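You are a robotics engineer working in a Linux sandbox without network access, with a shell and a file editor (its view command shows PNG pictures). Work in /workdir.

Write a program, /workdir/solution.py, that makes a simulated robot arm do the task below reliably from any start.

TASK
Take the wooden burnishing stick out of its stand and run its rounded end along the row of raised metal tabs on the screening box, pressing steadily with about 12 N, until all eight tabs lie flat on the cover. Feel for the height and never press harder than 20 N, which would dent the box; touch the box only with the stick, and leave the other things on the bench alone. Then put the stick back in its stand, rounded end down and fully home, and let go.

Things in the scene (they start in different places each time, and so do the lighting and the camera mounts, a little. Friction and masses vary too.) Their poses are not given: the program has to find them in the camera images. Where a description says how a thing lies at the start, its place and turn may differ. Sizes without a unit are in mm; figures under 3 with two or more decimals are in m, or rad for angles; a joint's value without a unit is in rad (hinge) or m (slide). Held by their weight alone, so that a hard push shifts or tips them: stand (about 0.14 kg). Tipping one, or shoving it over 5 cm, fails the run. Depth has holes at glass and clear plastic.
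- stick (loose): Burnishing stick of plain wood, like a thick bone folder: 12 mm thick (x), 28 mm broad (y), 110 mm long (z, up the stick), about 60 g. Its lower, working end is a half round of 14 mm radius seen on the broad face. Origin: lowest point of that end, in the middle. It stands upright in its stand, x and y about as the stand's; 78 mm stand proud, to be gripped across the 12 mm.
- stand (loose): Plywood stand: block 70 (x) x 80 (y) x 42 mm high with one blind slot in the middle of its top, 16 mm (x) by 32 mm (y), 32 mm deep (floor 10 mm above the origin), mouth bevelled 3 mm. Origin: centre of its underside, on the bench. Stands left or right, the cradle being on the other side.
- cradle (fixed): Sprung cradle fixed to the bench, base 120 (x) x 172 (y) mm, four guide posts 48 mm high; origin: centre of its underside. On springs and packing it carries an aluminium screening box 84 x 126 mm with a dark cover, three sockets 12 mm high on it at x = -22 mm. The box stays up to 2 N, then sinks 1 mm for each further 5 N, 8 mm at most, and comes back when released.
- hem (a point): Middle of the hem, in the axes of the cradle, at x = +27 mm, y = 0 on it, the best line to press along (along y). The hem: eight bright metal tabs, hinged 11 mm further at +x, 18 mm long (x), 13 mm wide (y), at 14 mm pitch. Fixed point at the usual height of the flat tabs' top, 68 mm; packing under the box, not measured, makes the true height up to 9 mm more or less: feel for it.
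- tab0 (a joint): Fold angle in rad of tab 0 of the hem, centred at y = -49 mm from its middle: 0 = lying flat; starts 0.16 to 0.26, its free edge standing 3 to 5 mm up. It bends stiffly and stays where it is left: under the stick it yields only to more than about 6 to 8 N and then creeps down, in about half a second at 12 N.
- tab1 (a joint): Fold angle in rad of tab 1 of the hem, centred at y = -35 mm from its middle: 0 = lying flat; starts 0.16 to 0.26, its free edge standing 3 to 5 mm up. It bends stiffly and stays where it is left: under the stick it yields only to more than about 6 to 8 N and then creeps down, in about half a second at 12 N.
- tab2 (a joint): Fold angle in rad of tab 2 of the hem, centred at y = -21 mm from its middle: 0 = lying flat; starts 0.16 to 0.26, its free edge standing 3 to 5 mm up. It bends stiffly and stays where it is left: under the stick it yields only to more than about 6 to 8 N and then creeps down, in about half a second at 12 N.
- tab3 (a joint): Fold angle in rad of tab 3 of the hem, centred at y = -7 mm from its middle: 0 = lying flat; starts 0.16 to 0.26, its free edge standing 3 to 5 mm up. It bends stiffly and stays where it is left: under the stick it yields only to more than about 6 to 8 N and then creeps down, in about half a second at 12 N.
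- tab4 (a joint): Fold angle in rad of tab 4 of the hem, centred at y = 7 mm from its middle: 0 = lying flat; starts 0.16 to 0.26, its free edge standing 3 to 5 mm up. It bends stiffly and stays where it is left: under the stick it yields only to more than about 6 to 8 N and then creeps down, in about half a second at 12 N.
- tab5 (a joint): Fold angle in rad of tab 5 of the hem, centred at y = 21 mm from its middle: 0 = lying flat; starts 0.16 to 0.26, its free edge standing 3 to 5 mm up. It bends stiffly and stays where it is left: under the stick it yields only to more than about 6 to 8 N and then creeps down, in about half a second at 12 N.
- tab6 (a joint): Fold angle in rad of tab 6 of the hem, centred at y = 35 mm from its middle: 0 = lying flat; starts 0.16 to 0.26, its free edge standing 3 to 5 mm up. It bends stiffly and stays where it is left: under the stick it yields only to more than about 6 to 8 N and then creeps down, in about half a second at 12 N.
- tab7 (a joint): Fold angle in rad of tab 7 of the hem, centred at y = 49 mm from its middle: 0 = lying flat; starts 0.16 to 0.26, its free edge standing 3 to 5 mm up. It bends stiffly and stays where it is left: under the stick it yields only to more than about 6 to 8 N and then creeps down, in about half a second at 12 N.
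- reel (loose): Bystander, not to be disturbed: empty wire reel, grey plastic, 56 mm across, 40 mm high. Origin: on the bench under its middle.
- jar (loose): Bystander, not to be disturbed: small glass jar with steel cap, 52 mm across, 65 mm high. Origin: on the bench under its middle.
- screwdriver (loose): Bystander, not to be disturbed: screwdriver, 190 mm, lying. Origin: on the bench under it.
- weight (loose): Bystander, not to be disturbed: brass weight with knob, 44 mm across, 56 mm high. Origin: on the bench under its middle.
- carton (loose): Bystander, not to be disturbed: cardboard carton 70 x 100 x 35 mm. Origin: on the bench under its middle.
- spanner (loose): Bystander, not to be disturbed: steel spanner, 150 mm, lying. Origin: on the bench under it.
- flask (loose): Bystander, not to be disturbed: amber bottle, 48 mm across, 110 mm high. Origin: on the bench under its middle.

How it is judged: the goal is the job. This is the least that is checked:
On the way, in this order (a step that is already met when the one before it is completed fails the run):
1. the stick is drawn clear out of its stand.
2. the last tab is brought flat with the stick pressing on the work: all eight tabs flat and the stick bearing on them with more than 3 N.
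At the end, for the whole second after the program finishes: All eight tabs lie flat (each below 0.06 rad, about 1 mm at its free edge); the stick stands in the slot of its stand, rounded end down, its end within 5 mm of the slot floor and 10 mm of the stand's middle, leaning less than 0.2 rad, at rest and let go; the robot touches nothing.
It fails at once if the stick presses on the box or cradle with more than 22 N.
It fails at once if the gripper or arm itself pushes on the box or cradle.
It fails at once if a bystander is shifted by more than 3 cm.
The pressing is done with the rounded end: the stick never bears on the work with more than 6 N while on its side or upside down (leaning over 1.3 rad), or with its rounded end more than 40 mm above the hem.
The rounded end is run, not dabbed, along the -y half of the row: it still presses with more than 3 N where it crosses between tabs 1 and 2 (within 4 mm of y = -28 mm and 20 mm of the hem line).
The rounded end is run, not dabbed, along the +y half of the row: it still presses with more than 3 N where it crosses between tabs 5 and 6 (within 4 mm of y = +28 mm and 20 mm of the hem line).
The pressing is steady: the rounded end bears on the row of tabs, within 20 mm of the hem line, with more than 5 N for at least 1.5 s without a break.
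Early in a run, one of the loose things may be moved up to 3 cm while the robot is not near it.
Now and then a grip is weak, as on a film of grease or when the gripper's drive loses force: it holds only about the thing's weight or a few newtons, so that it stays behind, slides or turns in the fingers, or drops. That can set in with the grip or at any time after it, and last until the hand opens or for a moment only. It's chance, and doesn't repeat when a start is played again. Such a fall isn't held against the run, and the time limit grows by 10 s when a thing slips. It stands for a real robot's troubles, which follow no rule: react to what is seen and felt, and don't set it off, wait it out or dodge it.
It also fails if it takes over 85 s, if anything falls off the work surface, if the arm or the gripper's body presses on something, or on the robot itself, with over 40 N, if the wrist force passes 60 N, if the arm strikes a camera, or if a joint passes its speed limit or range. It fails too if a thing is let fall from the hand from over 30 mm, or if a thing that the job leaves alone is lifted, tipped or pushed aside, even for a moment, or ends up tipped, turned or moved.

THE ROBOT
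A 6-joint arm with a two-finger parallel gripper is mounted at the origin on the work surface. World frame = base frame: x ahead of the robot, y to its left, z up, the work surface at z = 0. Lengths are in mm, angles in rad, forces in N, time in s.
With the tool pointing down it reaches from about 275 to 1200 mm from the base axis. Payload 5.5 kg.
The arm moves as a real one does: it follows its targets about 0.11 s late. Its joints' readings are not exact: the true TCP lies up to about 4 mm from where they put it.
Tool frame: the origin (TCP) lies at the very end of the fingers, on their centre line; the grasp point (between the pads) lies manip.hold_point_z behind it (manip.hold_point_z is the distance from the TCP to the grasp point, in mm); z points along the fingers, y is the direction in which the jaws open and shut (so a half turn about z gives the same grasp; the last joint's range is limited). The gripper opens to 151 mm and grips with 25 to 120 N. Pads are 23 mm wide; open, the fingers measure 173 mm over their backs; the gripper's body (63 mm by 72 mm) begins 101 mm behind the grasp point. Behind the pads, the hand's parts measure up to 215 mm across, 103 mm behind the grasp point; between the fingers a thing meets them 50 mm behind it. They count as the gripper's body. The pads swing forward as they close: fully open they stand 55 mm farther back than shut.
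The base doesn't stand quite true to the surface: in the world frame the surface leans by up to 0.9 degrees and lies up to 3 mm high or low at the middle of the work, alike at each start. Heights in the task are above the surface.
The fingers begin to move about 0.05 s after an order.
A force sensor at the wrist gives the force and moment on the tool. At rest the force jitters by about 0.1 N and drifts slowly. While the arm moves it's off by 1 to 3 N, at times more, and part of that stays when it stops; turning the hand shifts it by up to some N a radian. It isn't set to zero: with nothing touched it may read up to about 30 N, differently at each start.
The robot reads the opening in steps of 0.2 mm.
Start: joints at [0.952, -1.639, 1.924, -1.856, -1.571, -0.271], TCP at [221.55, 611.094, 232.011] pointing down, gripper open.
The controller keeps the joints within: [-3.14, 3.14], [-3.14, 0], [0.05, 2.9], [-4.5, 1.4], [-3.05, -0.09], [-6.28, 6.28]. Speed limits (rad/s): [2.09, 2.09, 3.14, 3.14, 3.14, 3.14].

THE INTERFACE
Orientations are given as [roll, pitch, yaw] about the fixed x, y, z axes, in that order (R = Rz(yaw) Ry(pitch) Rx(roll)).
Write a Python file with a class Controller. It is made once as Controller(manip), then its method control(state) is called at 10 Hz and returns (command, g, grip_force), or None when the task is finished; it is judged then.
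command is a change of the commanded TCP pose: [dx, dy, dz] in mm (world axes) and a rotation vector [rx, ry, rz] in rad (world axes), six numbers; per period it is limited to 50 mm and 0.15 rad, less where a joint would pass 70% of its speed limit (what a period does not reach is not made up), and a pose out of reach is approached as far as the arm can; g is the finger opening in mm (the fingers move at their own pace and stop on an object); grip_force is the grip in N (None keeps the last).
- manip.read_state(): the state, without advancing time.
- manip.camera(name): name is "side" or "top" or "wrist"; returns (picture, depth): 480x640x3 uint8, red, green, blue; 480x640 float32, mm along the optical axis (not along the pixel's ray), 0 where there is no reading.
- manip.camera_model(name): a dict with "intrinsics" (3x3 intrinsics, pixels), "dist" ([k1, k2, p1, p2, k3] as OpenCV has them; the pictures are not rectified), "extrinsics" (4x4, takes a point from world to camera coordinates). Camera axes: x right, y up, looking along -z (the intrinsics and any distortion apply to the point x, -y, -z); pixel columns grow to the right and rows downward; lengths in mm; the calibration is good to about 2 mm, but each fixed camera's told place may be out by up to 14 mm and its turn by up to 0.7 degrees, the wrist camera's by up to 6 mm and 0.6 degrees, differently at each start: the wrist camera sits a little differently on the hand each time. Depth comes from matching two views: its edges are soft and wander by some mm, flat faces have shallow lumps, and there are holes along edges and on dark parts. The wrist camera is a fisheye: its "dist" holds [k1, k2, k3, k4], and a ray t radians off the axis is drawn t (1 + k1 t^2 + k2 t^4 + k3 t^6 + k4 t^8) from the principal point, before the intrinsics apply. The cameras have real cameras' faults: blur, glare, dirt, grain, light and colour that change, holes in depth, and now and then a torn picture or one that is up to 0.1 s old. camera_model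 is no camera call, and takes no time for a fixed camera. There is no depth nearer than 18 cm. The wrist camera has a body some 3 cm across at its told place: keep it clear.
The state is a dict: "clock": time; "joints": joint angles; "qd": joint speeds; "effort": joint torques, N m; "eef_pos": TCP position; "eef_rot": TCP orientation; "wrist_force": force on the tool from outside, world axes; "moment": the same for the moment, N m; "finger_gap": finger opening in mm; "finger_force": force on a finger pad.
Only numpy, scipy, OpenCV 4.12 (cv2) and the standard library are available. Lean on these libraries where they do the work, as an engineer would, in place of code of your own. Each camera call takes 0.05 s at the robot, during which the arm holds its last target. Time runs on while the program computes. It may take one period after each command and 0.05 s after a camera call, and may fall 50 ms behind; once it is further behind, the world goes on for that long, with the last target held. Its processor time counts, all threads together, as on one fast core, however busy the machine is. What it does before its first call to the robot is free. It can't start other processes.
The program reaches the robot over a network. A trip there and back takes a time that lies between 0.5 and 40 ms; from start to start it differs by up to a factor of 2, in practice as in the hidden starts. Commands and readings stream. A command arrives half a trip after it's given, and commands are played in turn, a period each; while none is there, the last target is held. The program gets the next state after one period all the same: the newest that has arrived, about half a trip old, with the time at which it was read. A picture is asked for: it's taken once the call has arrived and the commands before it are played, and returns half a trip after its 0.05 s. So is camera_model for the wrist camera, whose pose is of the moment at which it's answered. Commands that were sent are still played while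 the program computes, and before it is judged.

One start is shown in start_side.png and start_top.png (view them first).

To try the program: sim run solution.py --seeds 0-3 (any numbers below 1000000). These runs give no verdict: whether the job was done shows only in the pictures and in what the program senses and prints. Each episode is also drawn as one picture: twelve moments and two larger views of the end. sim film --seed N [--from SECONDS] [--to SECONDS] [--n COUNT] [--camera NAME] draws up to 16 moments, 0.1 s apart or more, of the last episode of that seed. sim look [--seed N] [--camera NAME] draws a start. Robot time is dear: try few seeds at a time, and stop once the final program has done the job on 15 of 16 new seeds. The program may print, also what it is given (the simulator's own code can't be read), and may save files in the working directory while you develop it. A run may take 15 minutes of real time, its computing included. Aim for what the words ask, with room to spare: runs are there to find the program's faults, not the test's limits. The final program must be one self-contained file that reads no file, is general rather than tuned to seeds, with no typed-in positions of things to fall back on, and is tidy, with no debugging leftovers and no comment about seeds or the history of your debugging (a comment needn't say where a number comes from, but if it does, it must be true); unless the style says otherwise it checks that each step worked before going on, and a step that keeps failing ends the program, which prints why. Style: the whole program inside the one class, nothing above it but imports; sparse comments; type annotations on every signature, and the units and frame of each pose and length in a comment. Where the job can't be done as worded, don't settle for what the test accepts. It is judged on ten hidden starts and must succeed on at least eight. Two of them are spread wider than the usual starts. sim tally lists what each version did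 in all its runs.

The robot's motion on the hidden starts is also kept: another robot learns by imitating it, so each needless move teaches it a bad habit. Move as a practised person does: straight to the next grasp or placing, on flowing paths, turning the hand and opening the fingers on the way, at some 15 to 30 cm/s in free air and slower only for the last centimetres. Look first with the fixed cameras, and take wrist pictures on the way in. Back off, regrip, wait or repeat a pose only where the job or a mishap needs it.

View /workdir/start_side.png

View /workdir/start_top.png

```bash
cd /workdir; ls -la; sim --help; sim run --help; sim look --help; sim film --help; nproc; python3 -V
```

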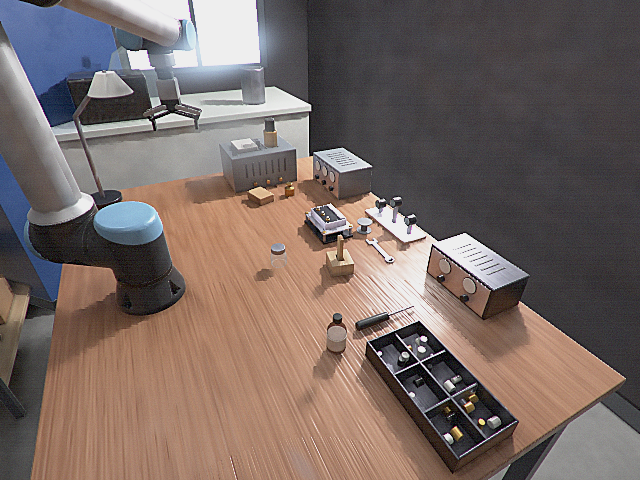

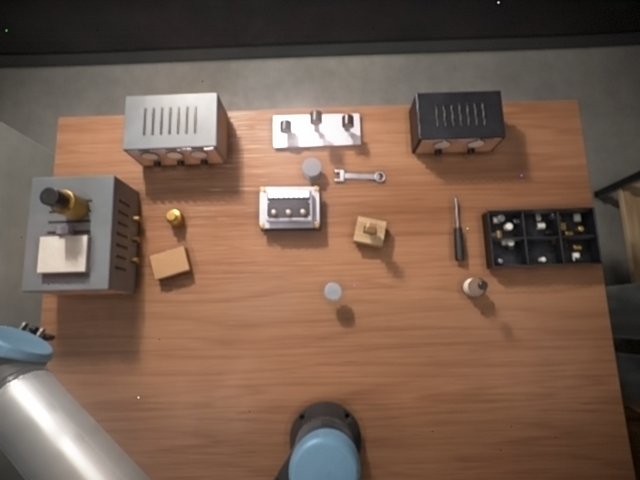

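```text
total 916
drwxr-xr-x  3 agent agent   4096 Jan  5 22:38 .
drwxr-xr-x 23 root  root    4096 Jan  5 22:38 ..
drwxr-xr-x  2 agent agent   4096 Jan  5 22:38 pics
-rw-r--r--  1 agent agent 594483 Jan  1  1970 start_side.png
-rw-r--r--  1 agent agent 324438 Jan  1  1970 start_top.png
usage: sim [-h] {run,look,film,tally} ...

positional arguments:
  {run,look,film,tally}

options:
  -h, --help            show this help message and exit
usage: sim run [-h] [--seeds SEEDS] [--film] program

positional arguments:
  program

options:
  -h, --help     show this help message and exit
  --seeds SEEDS
  --film
usage: sim look [-h] [--seed SEED] [--camera CAMERA]

options:
  -h, --help       show this help message and exit
  --seed SEED
  --camera CAMERA
usage: sim film [-h] [--seed SEED] [--from START] [--to STOP] [--n N]
                [--camera CAMERA]

options:
  -h, --help       show this help message and exit
  --seed SEED
  --from START
  --to STOP
  --n N
  --camera CAMERA
4
Python 3.13.15
```

```bash
cd /workdir; mkdir -p data; cat > grab.py <<'E'
import numpy as np, pickle, os, time
class Controller:
    def __init__(s, manip):
        s.m=manip
    def control(s, st):
        d={'state':st,'hold':s.m.hold_point_z}
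        for c in ('top','side','wrist'):
            d[c]=(s.m.camera(c), s.m.camera_model(c))
        d['top2']=s.m.camera('top'); d['side2']=s.m.camera('side')
        k=int(abs(d['top'][1]['extrinsics'][0][3])*1000)
        pickle.dump(d,open(f'data/g_{time.time():.3f}_{k}.pkl','wb'))
        print(k, st, d['hold'], [x for x in dir(s.m) if x[0]!='_'])
        return None
E
sim run grab.py --seeds 0-7; ls data pics; sim tally
```

```text
seed 0: ran (1.68 s)
  peaks (forces smoothed over 0.04 s; joint_speed as a share of its limit): {'wrist_N': 0.04, 'joint_speed': 0.0}
  printed:
    16158 {'clock': 0.0, 'joints': array([ 0.95197676, -1.63871283,  1.92424469, -1.85629125, -1.57079902,
           -0.27106066]), 'qd': array([ 0.00091435, -0.00053388, -0.00175738, -0.00091426, -0.0014473 ,
           -0.00018892]), 'effort': array([-2.96657638e-01, -3.95681055e+01, -4.73438474e+01, -4.59364484e+00,
            1.95282328e-03,  1.26148752e-02]), 'eef_pos': array([221.54728511, 611.06564615, 231.98801031]), 'eef_rot': array([-3.14158536e+00,  3.63099403e-05,  1.22303742e+00]), 'wrist_force': array([ 2.32165672,  4.32677779, -7.23871232]), 'moment': array([ 0.10581633, -0.13663143, -0.04708537]), 'finger_force': 0.0, 'finger_gap': 150.809} 18.0 ['Unreachable', 'camera', 'camera_model', 'hold_point_z', 'read_state']
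seed 1: ran (1.68 s)
  peaks (forces smoothed over 0.04 s; joint_speed as a share of its limit): {'wrist_N': 0.04, 'joint_speed': 0.0}
  printed:
    24432 {'clock': 0.0, 'joints': array([ 0.95200505, -1.6386869 ,  1.92420523, -1.85631941, -1.57079103,
           -0.27098582]), 'qd': array([-0.00043644,  0.00041834, -0.00146928, -0.00018258,  0.00231155,
            0.00151548]), 'effort': array([-2.89807190e-01, -3.96095302e+01, -4.73282123e+01, -4.58895346e+00,
            3.68611848e-02,  2.93966007e-02]), 'eef_pos': array([221.5475213 , 611.10203771, 232.0015047 ]), 'eef_rot': array([-3.14158882e+00, -6.00311867e-06,  1.22299087e+00]), 'wrist_force': array([ 0.6069084 , -4.22141498, -1.86920546]), 'moment': array([-0.04047808,  0.01951825, -0.04772389]), 'finger_force': 0.0, 'finger_gap': 150.809} 18.0 ['Unreachable', 'camera', 'camera_model', 'hold_point_z', 'read_state']
seed 2: ran (1.75 s)
  peaks (forces smoothed over 0.04 s; joint_speed as a share of its limit): {'wrist_N': 0.04, 'joint_speed': 0.0}
  printed:
    28383 {'clock': 0.0, 'joints': array([ 0.95204314, -1.63868593,  1.92422343, -1.85629389, -1.57082181,
           -0.27096311]), 'qd': array([-0.00068003, -0.00080124,  0.00144095,  0.00060349,  0.00136505,
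           -0.00162524]), 'effort': array([-2.96544153e-01, -3.96373762e+01, -4.73450819e+01, -4.59427460e+00,
            4.81926807e-03, -2.27767168e-02]), 'eef_pos': array([221.52246355, 611.08675353, 231.98568044]), 'eef_rot': array([3.14157879e+00, 4.53011777e-05, 1.22300625e+00]), 'wrist_force': array([-0.17479521, -1.52922294, -6.23776752]), 'moment': array([ 0.0536455 ,  0.08572899, -0.02163753]), 'finger_force': 0.0, 'finger_gap': 150.809} 18.0 ['Unreachable', 'camera', 'camera_model', 'hold_point_z', 'read_state']
seed 3: ran (1.69 s)
  peaks (forces smoothed over 0.04 s; joint_speed as a share of its limit): {'wrist_N': 0.04, 'joint_speed': 0.0}
  printed:
    14116 {'clock': 0.0, 'joints': array([ 0.95201569, -1.63869102,  1.92419516, -1.8562971 , -1.57075294,
           -0.27100072]), 'qd': array([-0.00100172,  0.00104998,  0.00041254,  0.00099233, -0.00020444,
           -0.00116652]), 'effort': array([-3.22984097e-01, -3.96841604e+01, -4.73521987e+01, -4.55883351e+00,
            1.97263438e-02, -4.55144202e-03]), 'eef_pos': array([221.52659241, 611.11038484, 232.00813086]), 'eef_rot': array([-3.14154995e+00, -8.36911112e-06,  1.22301642e+00]), 'wrist_force': array([2.07162369, 0.0596094 , 0.32616377]), 'moment': array([-0.00174227, -0.02711559, -0.01067356]), 'finger_force': 0.0, 'finger_gap': 150.809} 18.0 ['Unreachable', 'camera', 'camera_model', 'hold_point_z', 'read_state']
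seed 4: ran (1.71 s)
  peaks (forces smoothed over 0.04 s; joint_speed as a share of its limit): {'wrist_N': 0.04, 'joint_speed': 0.0}
  printed:
    48193 {'clock': 0.0, 'joints': array([ 0.95201172, -1.63868571,  1.92421544, -1.85627441, -1.57078513,
           -0.27100265]), 'qd': array([-0.00027593,  0.00053656, -0.00035684, -0.00097321, -0.00072012,
            0.00027573]), 'effort': array([-3.02053369e-01, -3.96618868e+01, -4.73523402e+01, -4.58174713e+00,
           -2.34322422e-02, -1.73080928e-02]), 'eef_pos': array([221.52780491, 611.08561738, 231.98854087]), 'eef_rot': array([-3.14156804e+00,  4.67588623e-05,  1.22301437e+00]), 'wrist_force': array([-5.23285297, -0.49946841, -1.54733458]), 'moment': array([ 0.00267793,  0.16265227, -0.05173974]), 'finger_force': 0.0, 'finger_gap': 150.809} 18.0 ['Unreachable', 'camera', 'camera_model', 'hold_point_z', 'read_state']
seed 5: ran (1.75 s)
  peaks (forces smoothed over 0.04 s; joint_speed as a share of its limit): {'wrist_N': 0.04, 'joint_speed': 0.0}
  printed:
    9396 {'clock': 0.0, 'joints': array([ 0.95201783, -1.63871571,  1.92420808, -1.85634025, -1.57077975,
           -0.27103821]), 'qd': array([ 0.00046835,  0.00213554, -0.00075355, -0.00184473,  0.00078348,
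           -0.00021963]), 'effort': array([-2.98928643e-01, -3.97197851e+01, -4.73839814e+01, -4.56718694e+00,
           -3.19108892e-02,  1.46859801e-02]), 'eef_pos': array([221.53909495, 611.11177009, 232.02014699]), 'eef_rot': array([-3.14159049e+00, -5.41157139e-05,  1.22305604e+00]), 'wrist_force': array([ 0.93376351, -5.06865482, -1.0114503 ]), 'moment': array([-0.30778632, -0.09962575,  0.20847311]), 'finger_force': 0.0, 'finger_gap': 150.809} 18.0 ['Unreachable', 'camera', 'camera_model', 'hold_point_z', 'read_state']
seed 6: ran (1.68 s)
  peaks (forces smoothed over 0.04 s; joint_speed as a share of its limit): {'wrist_N': 0.04, 'joint_speed': 0.0}
  printed:
    35062 {'clock': 0.0, 'joints': array([ 0.95197421, -1.63872036,  1.92420706, -1.85630924, -1.57083122,
           -0.270968  ]), 'qd': array([-0.00111842,  0.00175813,  0.00034268, -0.00112744, -0.00044434,
            0.00042146]), 'effort': array([-3.11876547e-01, -3.96652210e+01, -4.73471720e+01, -4.55214314e+00,
            3.50522525e-02,  1.41046473e-02]), 'eef_pos': array([221.57550986, 611.0803478 , 232.02001869]), 'eef_rot': array([ 3.14155202e+00, -1.59218368e-05,  1.22294221e+00]), 'wrist_force': array([-2.20264541,  5.80084812,  0.63454178]), 'moment': array([0.15345194, 0.0484576 , 0.04602395]), 'finger_force': 0.0, 'finger_gap': 150.809} 18.0 ['Unreachable', 'camera', 'camera_model', 'hold_point_z', 'read_state']
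seed 7: ran (1.69 s)
  peaks (forces smoothed over 0.04 s; joint_speed as a share of its limit): {'wrist_N': 0.04, 'joint_speed': 0.0}
  printed:
    62021 {'clock': 0.0, 'joints': array([ 0.95198458, -1.63868474,  1.92420103, -1.85635112, -1.5707849 ,
           -0.27102905]), 'qd': array([-8.41376069e-04,  1.47789861e-04,  3.01982178e-04,  7.46291772e-05,
            1.80116120e-03, -1.31804093e-03]), 'effort': array([-3.02873643e-01, -3.96296044e+01, -4.73727769e+01, -4.52201633e+00,
           -1.93864002e-02, -4.39533575e-02]), 'eef_pos': array([221.5668158 , 611.11125638, 232.00676445]), 'eef_rot': array([-3.14159195e+00, -4.01627966e-05,  1.22301363e+00]), 'wrist_force': array([ 1.22760924, -4.06596236,  0.43411883]), 'moment': array([-0.08208084, -0.02804269, -0.00129656]), 'finger_force': 0.0, 'finger_gap': 150.809} 18.0 ['Unreachable', 'camera', 'camera_model', 'hold_point_z', 'read_state']
8 run
data:
g_1799188758.262_16158.pkl
g_1799188758.279_14116.pkl
g_1799188758.307_28383.pkl
g_1799188758.313_24432.pkl
g_1799188762.716_9396.pkl
g_1799188762.724_48193.pkl
g_1799188762.753_35062.pkl
g_1799188762.761_62021.pkl

pics:
version 1, grab.py: 8 runs, on seeds 0-7; peak wrist force 0 N, highest fall 0 mm, largest shift of a thing to be left alone 0 mm
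The program as it stands hasn't run.
```

```bash
cd /workdir; i=0; for k in 16158 24432 28383 14116 48193 9396 35062 62021; do mv data/g_*_$k.pkl data/s$i.pkl; i=$((i+1)); done
cat > v.py <<'E'
import pickle,numpy as np,cv2
np.set_printoptions(precision=4,suppress=True)
D=[pickle.load(open(f'data/s{i}.pkl','rb')) for i in range(8)]
for d in D[:2]:
  for c in ('top','side','wrist'):
    m=d[c][1]; print(c,m['intrinsics'],m['dist'],np.linalg.inv(m['extrinsics']),m.keys(),sep='\n')
ims=[d['top'][0][0][:,:,::-1] for d in D]
cv2.imwrite('a.png',np.vstack([np.hstack(ims[:3]),np.hstack(ims[3:6]),np.hstack(ims[6:]+[D[0]['wrist'][0][0][:,:,::-1]])]))
E
python3 v.py
```

View /workdir/a.png

```text
top
[[436.0267   0.     319.5   ]
 [  0.     436.0267 239.5   ]
 [  0.       0.       1.    ]]
[-0.05  0.06  0.    0.    0.  ]
[[  -0.0129    0.9823   -0.1867  330.9256]
 [  -0.9999   -0.0111    0.0109   -9.9596]
 [   0.0087    0.1868    0.9824 1208.5406]
 [   0.        0.        0.        1.    ]]
dict_keys(['intrinsics', 'dist', 'extrinsics'])
side
[[366.18   0.   321.49]
 [  0.   366.23 235.12]
 [  0.     0.     1.  ]]
[-0.033   0.0374  0.0003 -0.0001 -0.013 ]
[[   0.8973    0.2411   -0.3699   94.4659]
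 [  -0.4415    0.4891   -0.7522 -927.909 ]
 [  -0.0004    0.8382    0.5453  727.4575]
 [   0.        0.        0.        1.    ]]
dict_keys(['intrinsics', 'dist', 'extrinsics'])
wrist
[[246.508   0.    308.144]
 [  0.    246.572 253.012]
 [  0.      0.      1.   ]]
[-0.0236  0.0032 -0.0016 -0.0001]
[[  0.9401   0.3224   0.1111 258.1167]
 [ -0.341    0.8888   0.3061 690.8226]
 [ -0.      -0.3256   0.9455 455.4497]
 [  0.       0.       0.       1.    ]]
dict_keys(['intrinsics', 'dist', 'extrinsics'])
top
[[436.0267   0.     319.5   ]
 [  0.     436.0267 239.5   ]
 [  0.       0.       1.    ]]
[-0.05  0.06  0.    0.    0.  ]
[[  -0.0411    0.9799   -0.1954  303.6058]
 [  -0.9991   -0.0416    0.0014    3.7445]
 [  -0.0067    0.1953    0.9807 1223.2939]
 [   0.        0.        0.        1.    ]]
dict_keys(['intrinsics', 'dist', 'extrinsics'])
side
[[366.18   0.   321.49]
 [  0.   366.23 235.12]
 [  0.     0.     1.  ]]
[-0.033   0.0374  0.0003 -0.0001 -0.013 ]
[[   0.8867    0.2771   -0.3701   94.3394]
 [  -0.4615    0.4851   -0.7428 -914.2955]
 [  -0.0263    0.8294    0.558   742.7354]
 [   0.        0.        0.        1.    ]]
dict_keys(['intrinsics', 'dist', 'extrinsics'])
wrist
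[[246.508   0.    308.144]
 [  0.    246.572 253.012]
 [  0.      0.      1.   ]]
[-0.0236  0.0032 -0.0016 -0.0001]
[[  0.9401   0.3224   0.1111 258.1179]
 [ -0.341    0.8888   0.3061 690.8216]
 [ -0.      -0.3256   0.9455 455.4435]
 [  0.       0.       0.       1.    ]]
dict_keys(['intrinsics', 'dist', 'extrinsics'])
```

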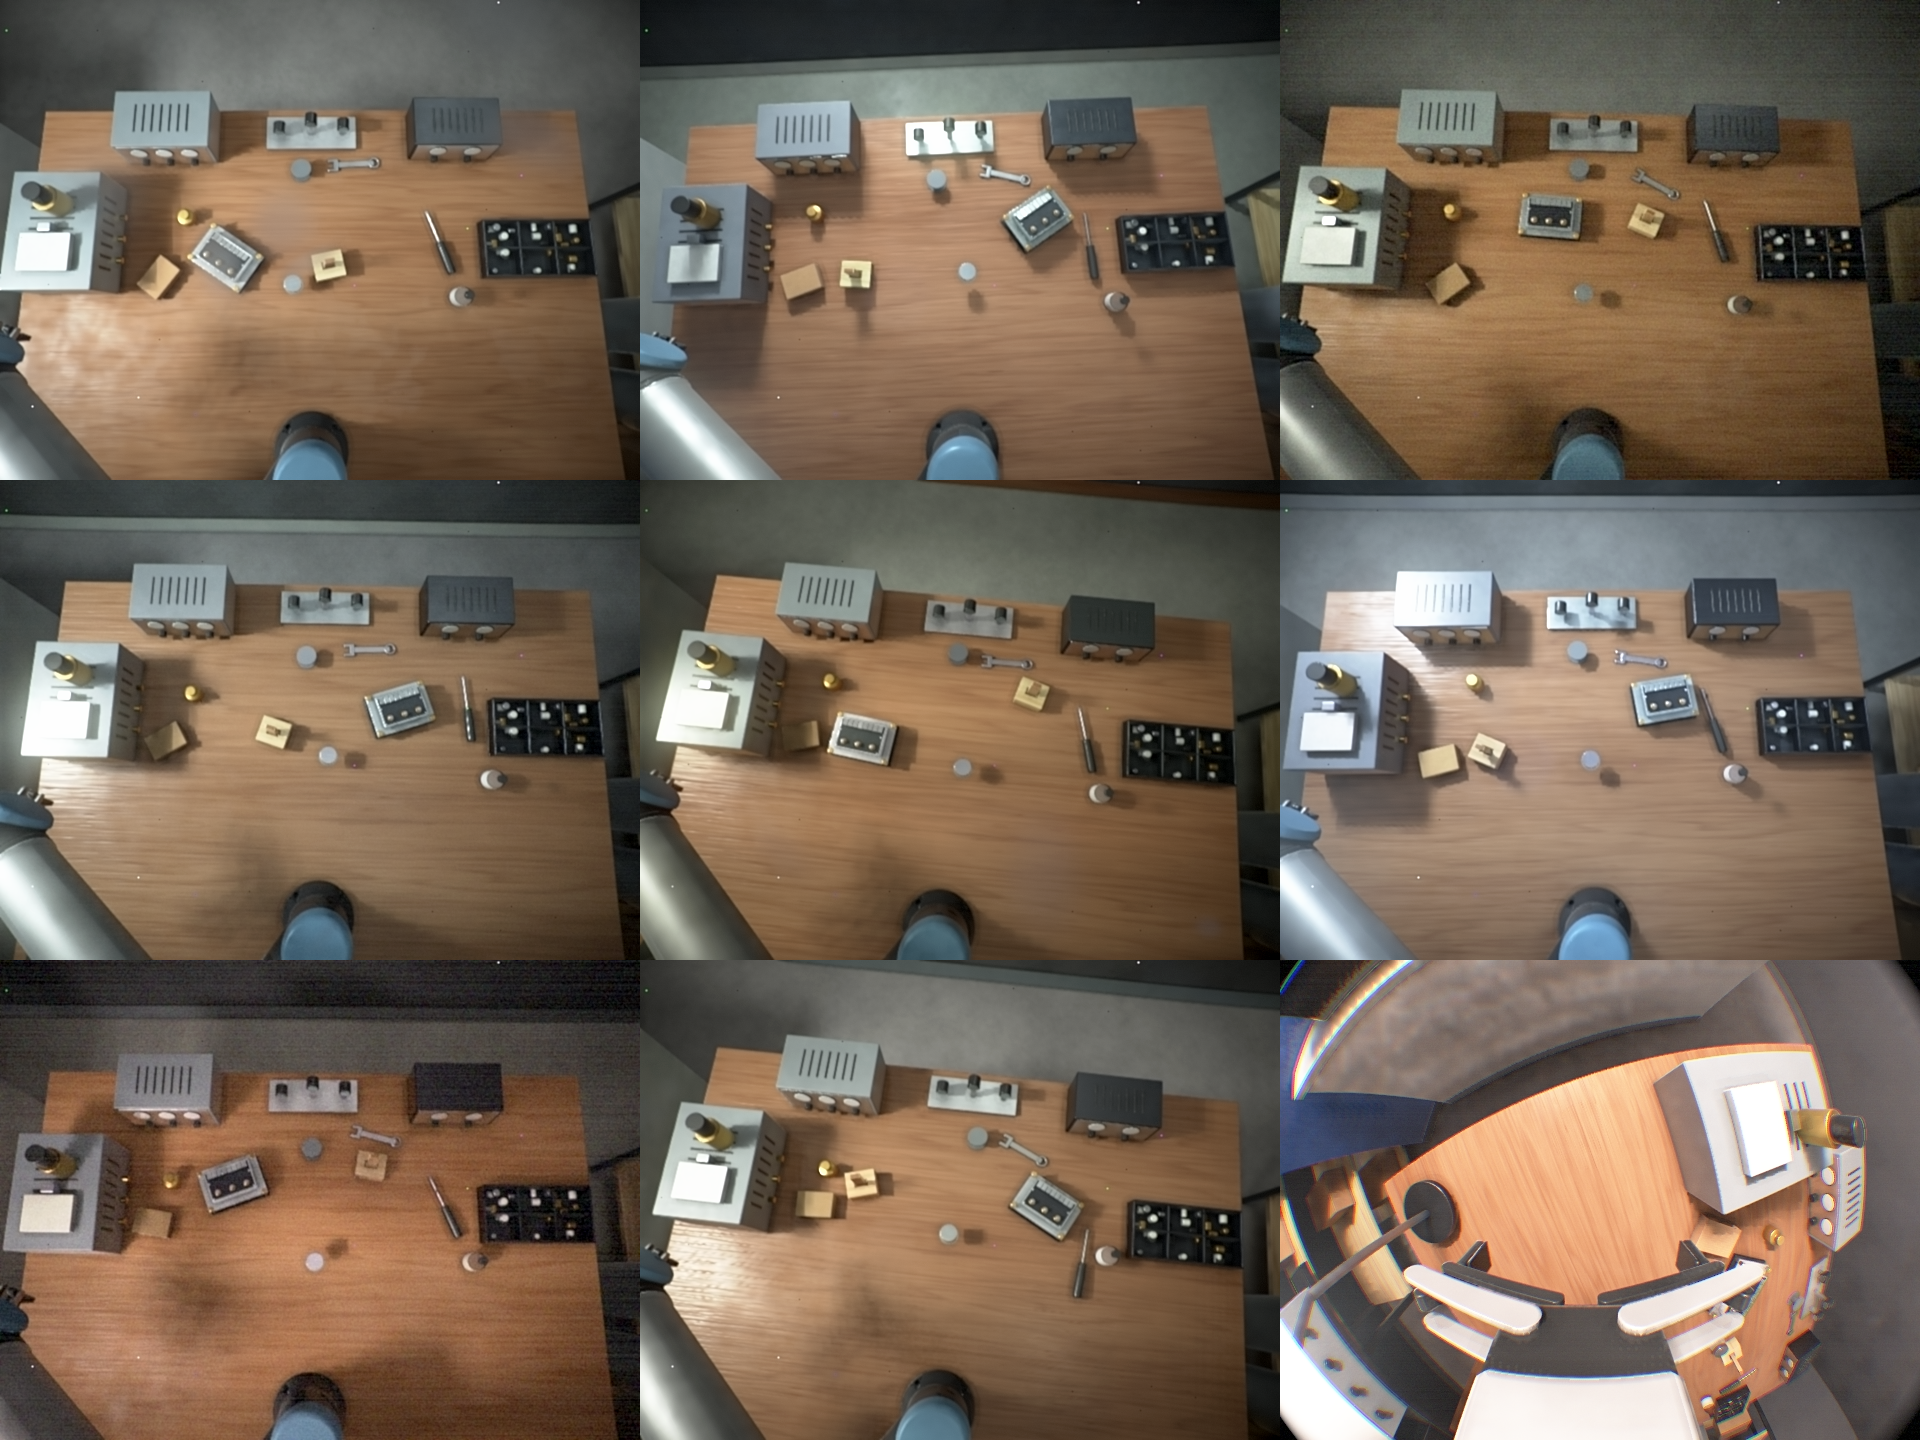

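```bash
cd /workdir; cat > lib.py <<'E'
import pickle,numpy as np,cv2
from scipy.spatial.transform import Rotation as Ro
np.set_printoptions(precision=3,suppress=True,linewidth=160)
def rays(m,fish):
    u,v=np.meshgrid(np.arange(640.),np.arange(480.))
    p=np.stack([u,v],-1).reshape(-1,1,2)
    K=np.array(m['intrinsics']);d=np.array(m['dist'],float)
    n=(cv2.fisheye.undistortPoints(p,K,d) if fish else cv2.undistortPoints(p,K,d)).reshape(480,640,2)
    return np.dstack([n[...,0],-n[...,1],-np.ones((480,640))])
def cloud(dep,m,fish=False):
    T=np.linalg.inv(m['extrinsics'])
    return (rays(m,fish)*dep[...,None])@T[:3,:3].T+T[:3,3]
def plane(P):
    q=P[np.abs(P[:,2])<35][::7]
    for t in (20,8,4,3):
        A=np.c_[q[:,:2],np.ones(len(q))];c=np.linalg.lstsq(A,q[:,2],rcond=None)[0]
        r=q[:,2]-A@c; q=q[np.abs(r)<t]
    return c,r.std()
def col(h,lo=-10,hi=130): return cv2.applyColorMap(np.clip((h-lo)/(hi-lo)*255,0,255).astype(np.uint8),cv2.COLORMAP_TURBO)
E
cat > v.py <<'E'
from lib import *
D=[pickle.load(open(f'data/s{i}.pkl','rb')) for i in range(8)]
rows=[]
for i,d in enumerate(D):
  r=[]
  for c,sl in (('top',np.s_[150:330,130:500]),('side',np.s_[150:330,150:520])):
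    (im,dep),m=d[c];P=cloud(dep,m)
    ok=(dep>0)&(P[...,0]>250)&(P[...,0]<850)&(abs(P[...,1])<500)
    pl,s=plane(P[ok]);print(i,c,pl,s,pl@[550,0,1])
    h=P[...,2]-P[...,:2]@pl[:2]-pl[2]
    v=col(h);v[dep==0]=0
    r.append(cv2.resize(v[sl],None,fx=2.5,fy=2.5,interpolation=0))
  rows.append(np.hstack(r))
cv2.imwrite('a.png',np.vstack([rows[0],rows[1],rows[6]]))
d=D[0];st=d['state'];T=np.eye(4);T[:3,:3]=Ro.from_euler('xyz',st['eef_rot']).as_matrix();T[:3,3]=st['eef_pos']
print(np.linalg.inv(T)@np.linalg.inv(d['wrist'][1]['extrinsics']))
E
python3 v.py
```

View /workdir/a.png

```text
0 top [-0.007 -0.005 13.231] 2.08929393096988 9.228264385534255
0 side [-0.014 -0.001  8.405] 1.970641275116764 0.9008972068221475
1 top [-0.006  0.003 -1.265] 2.0877153904766526 -4.716093411033866
1 side [-0.01  -0.009 -4.605] 2.0276129786160153 -9.902128397849804
2 top [ 0.001 -0.005  8.551] 2.0657131077485604 9.066506600412785
2 side [ 0.004 -0.002  8.093] 1.9744558979640956 10.3348208070751
3 top [-0.006 -0.016 12.743] 2.085023781807397 9.577437280602616
3 side [-0.    -0.02  -7.088] 2.0207880507997587 -7.336671137945591
4 top [-0.008 -0.007 -1.829] 2.099113498668433 -6.4152094848756
4 side [-0.011 -0.001  1.817] 2.026915444468662 -3.980328363563226
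5 top [-0.005 -0.008  0.037] 2.0764192330206077 -2.556972753741879
5 side [-0.001 -0.003 11.398] 2.0166237911843705 11.063330788981409
6 top [-0.004 -0.016  0.781] 2.0801444510105283 -1.2452732071084185
6 side [ 0.006 -0.01   5.6  ] 2.0416375116592014 8.808521560208769
7 top [ 0.005 -0.008  1.859] 2.0704894579155773 4.410591364670994
7 side [-0.003 -0.007  7.643] 2.00072883587553 6.129168084933619
[[  -0.       0.946    0.326   87.437]
 [   1.       0.       0.       7.198]
 [   0.       0.326   -0.946 -223.465]
 [   0.       0.       0.       1.   ]]
```

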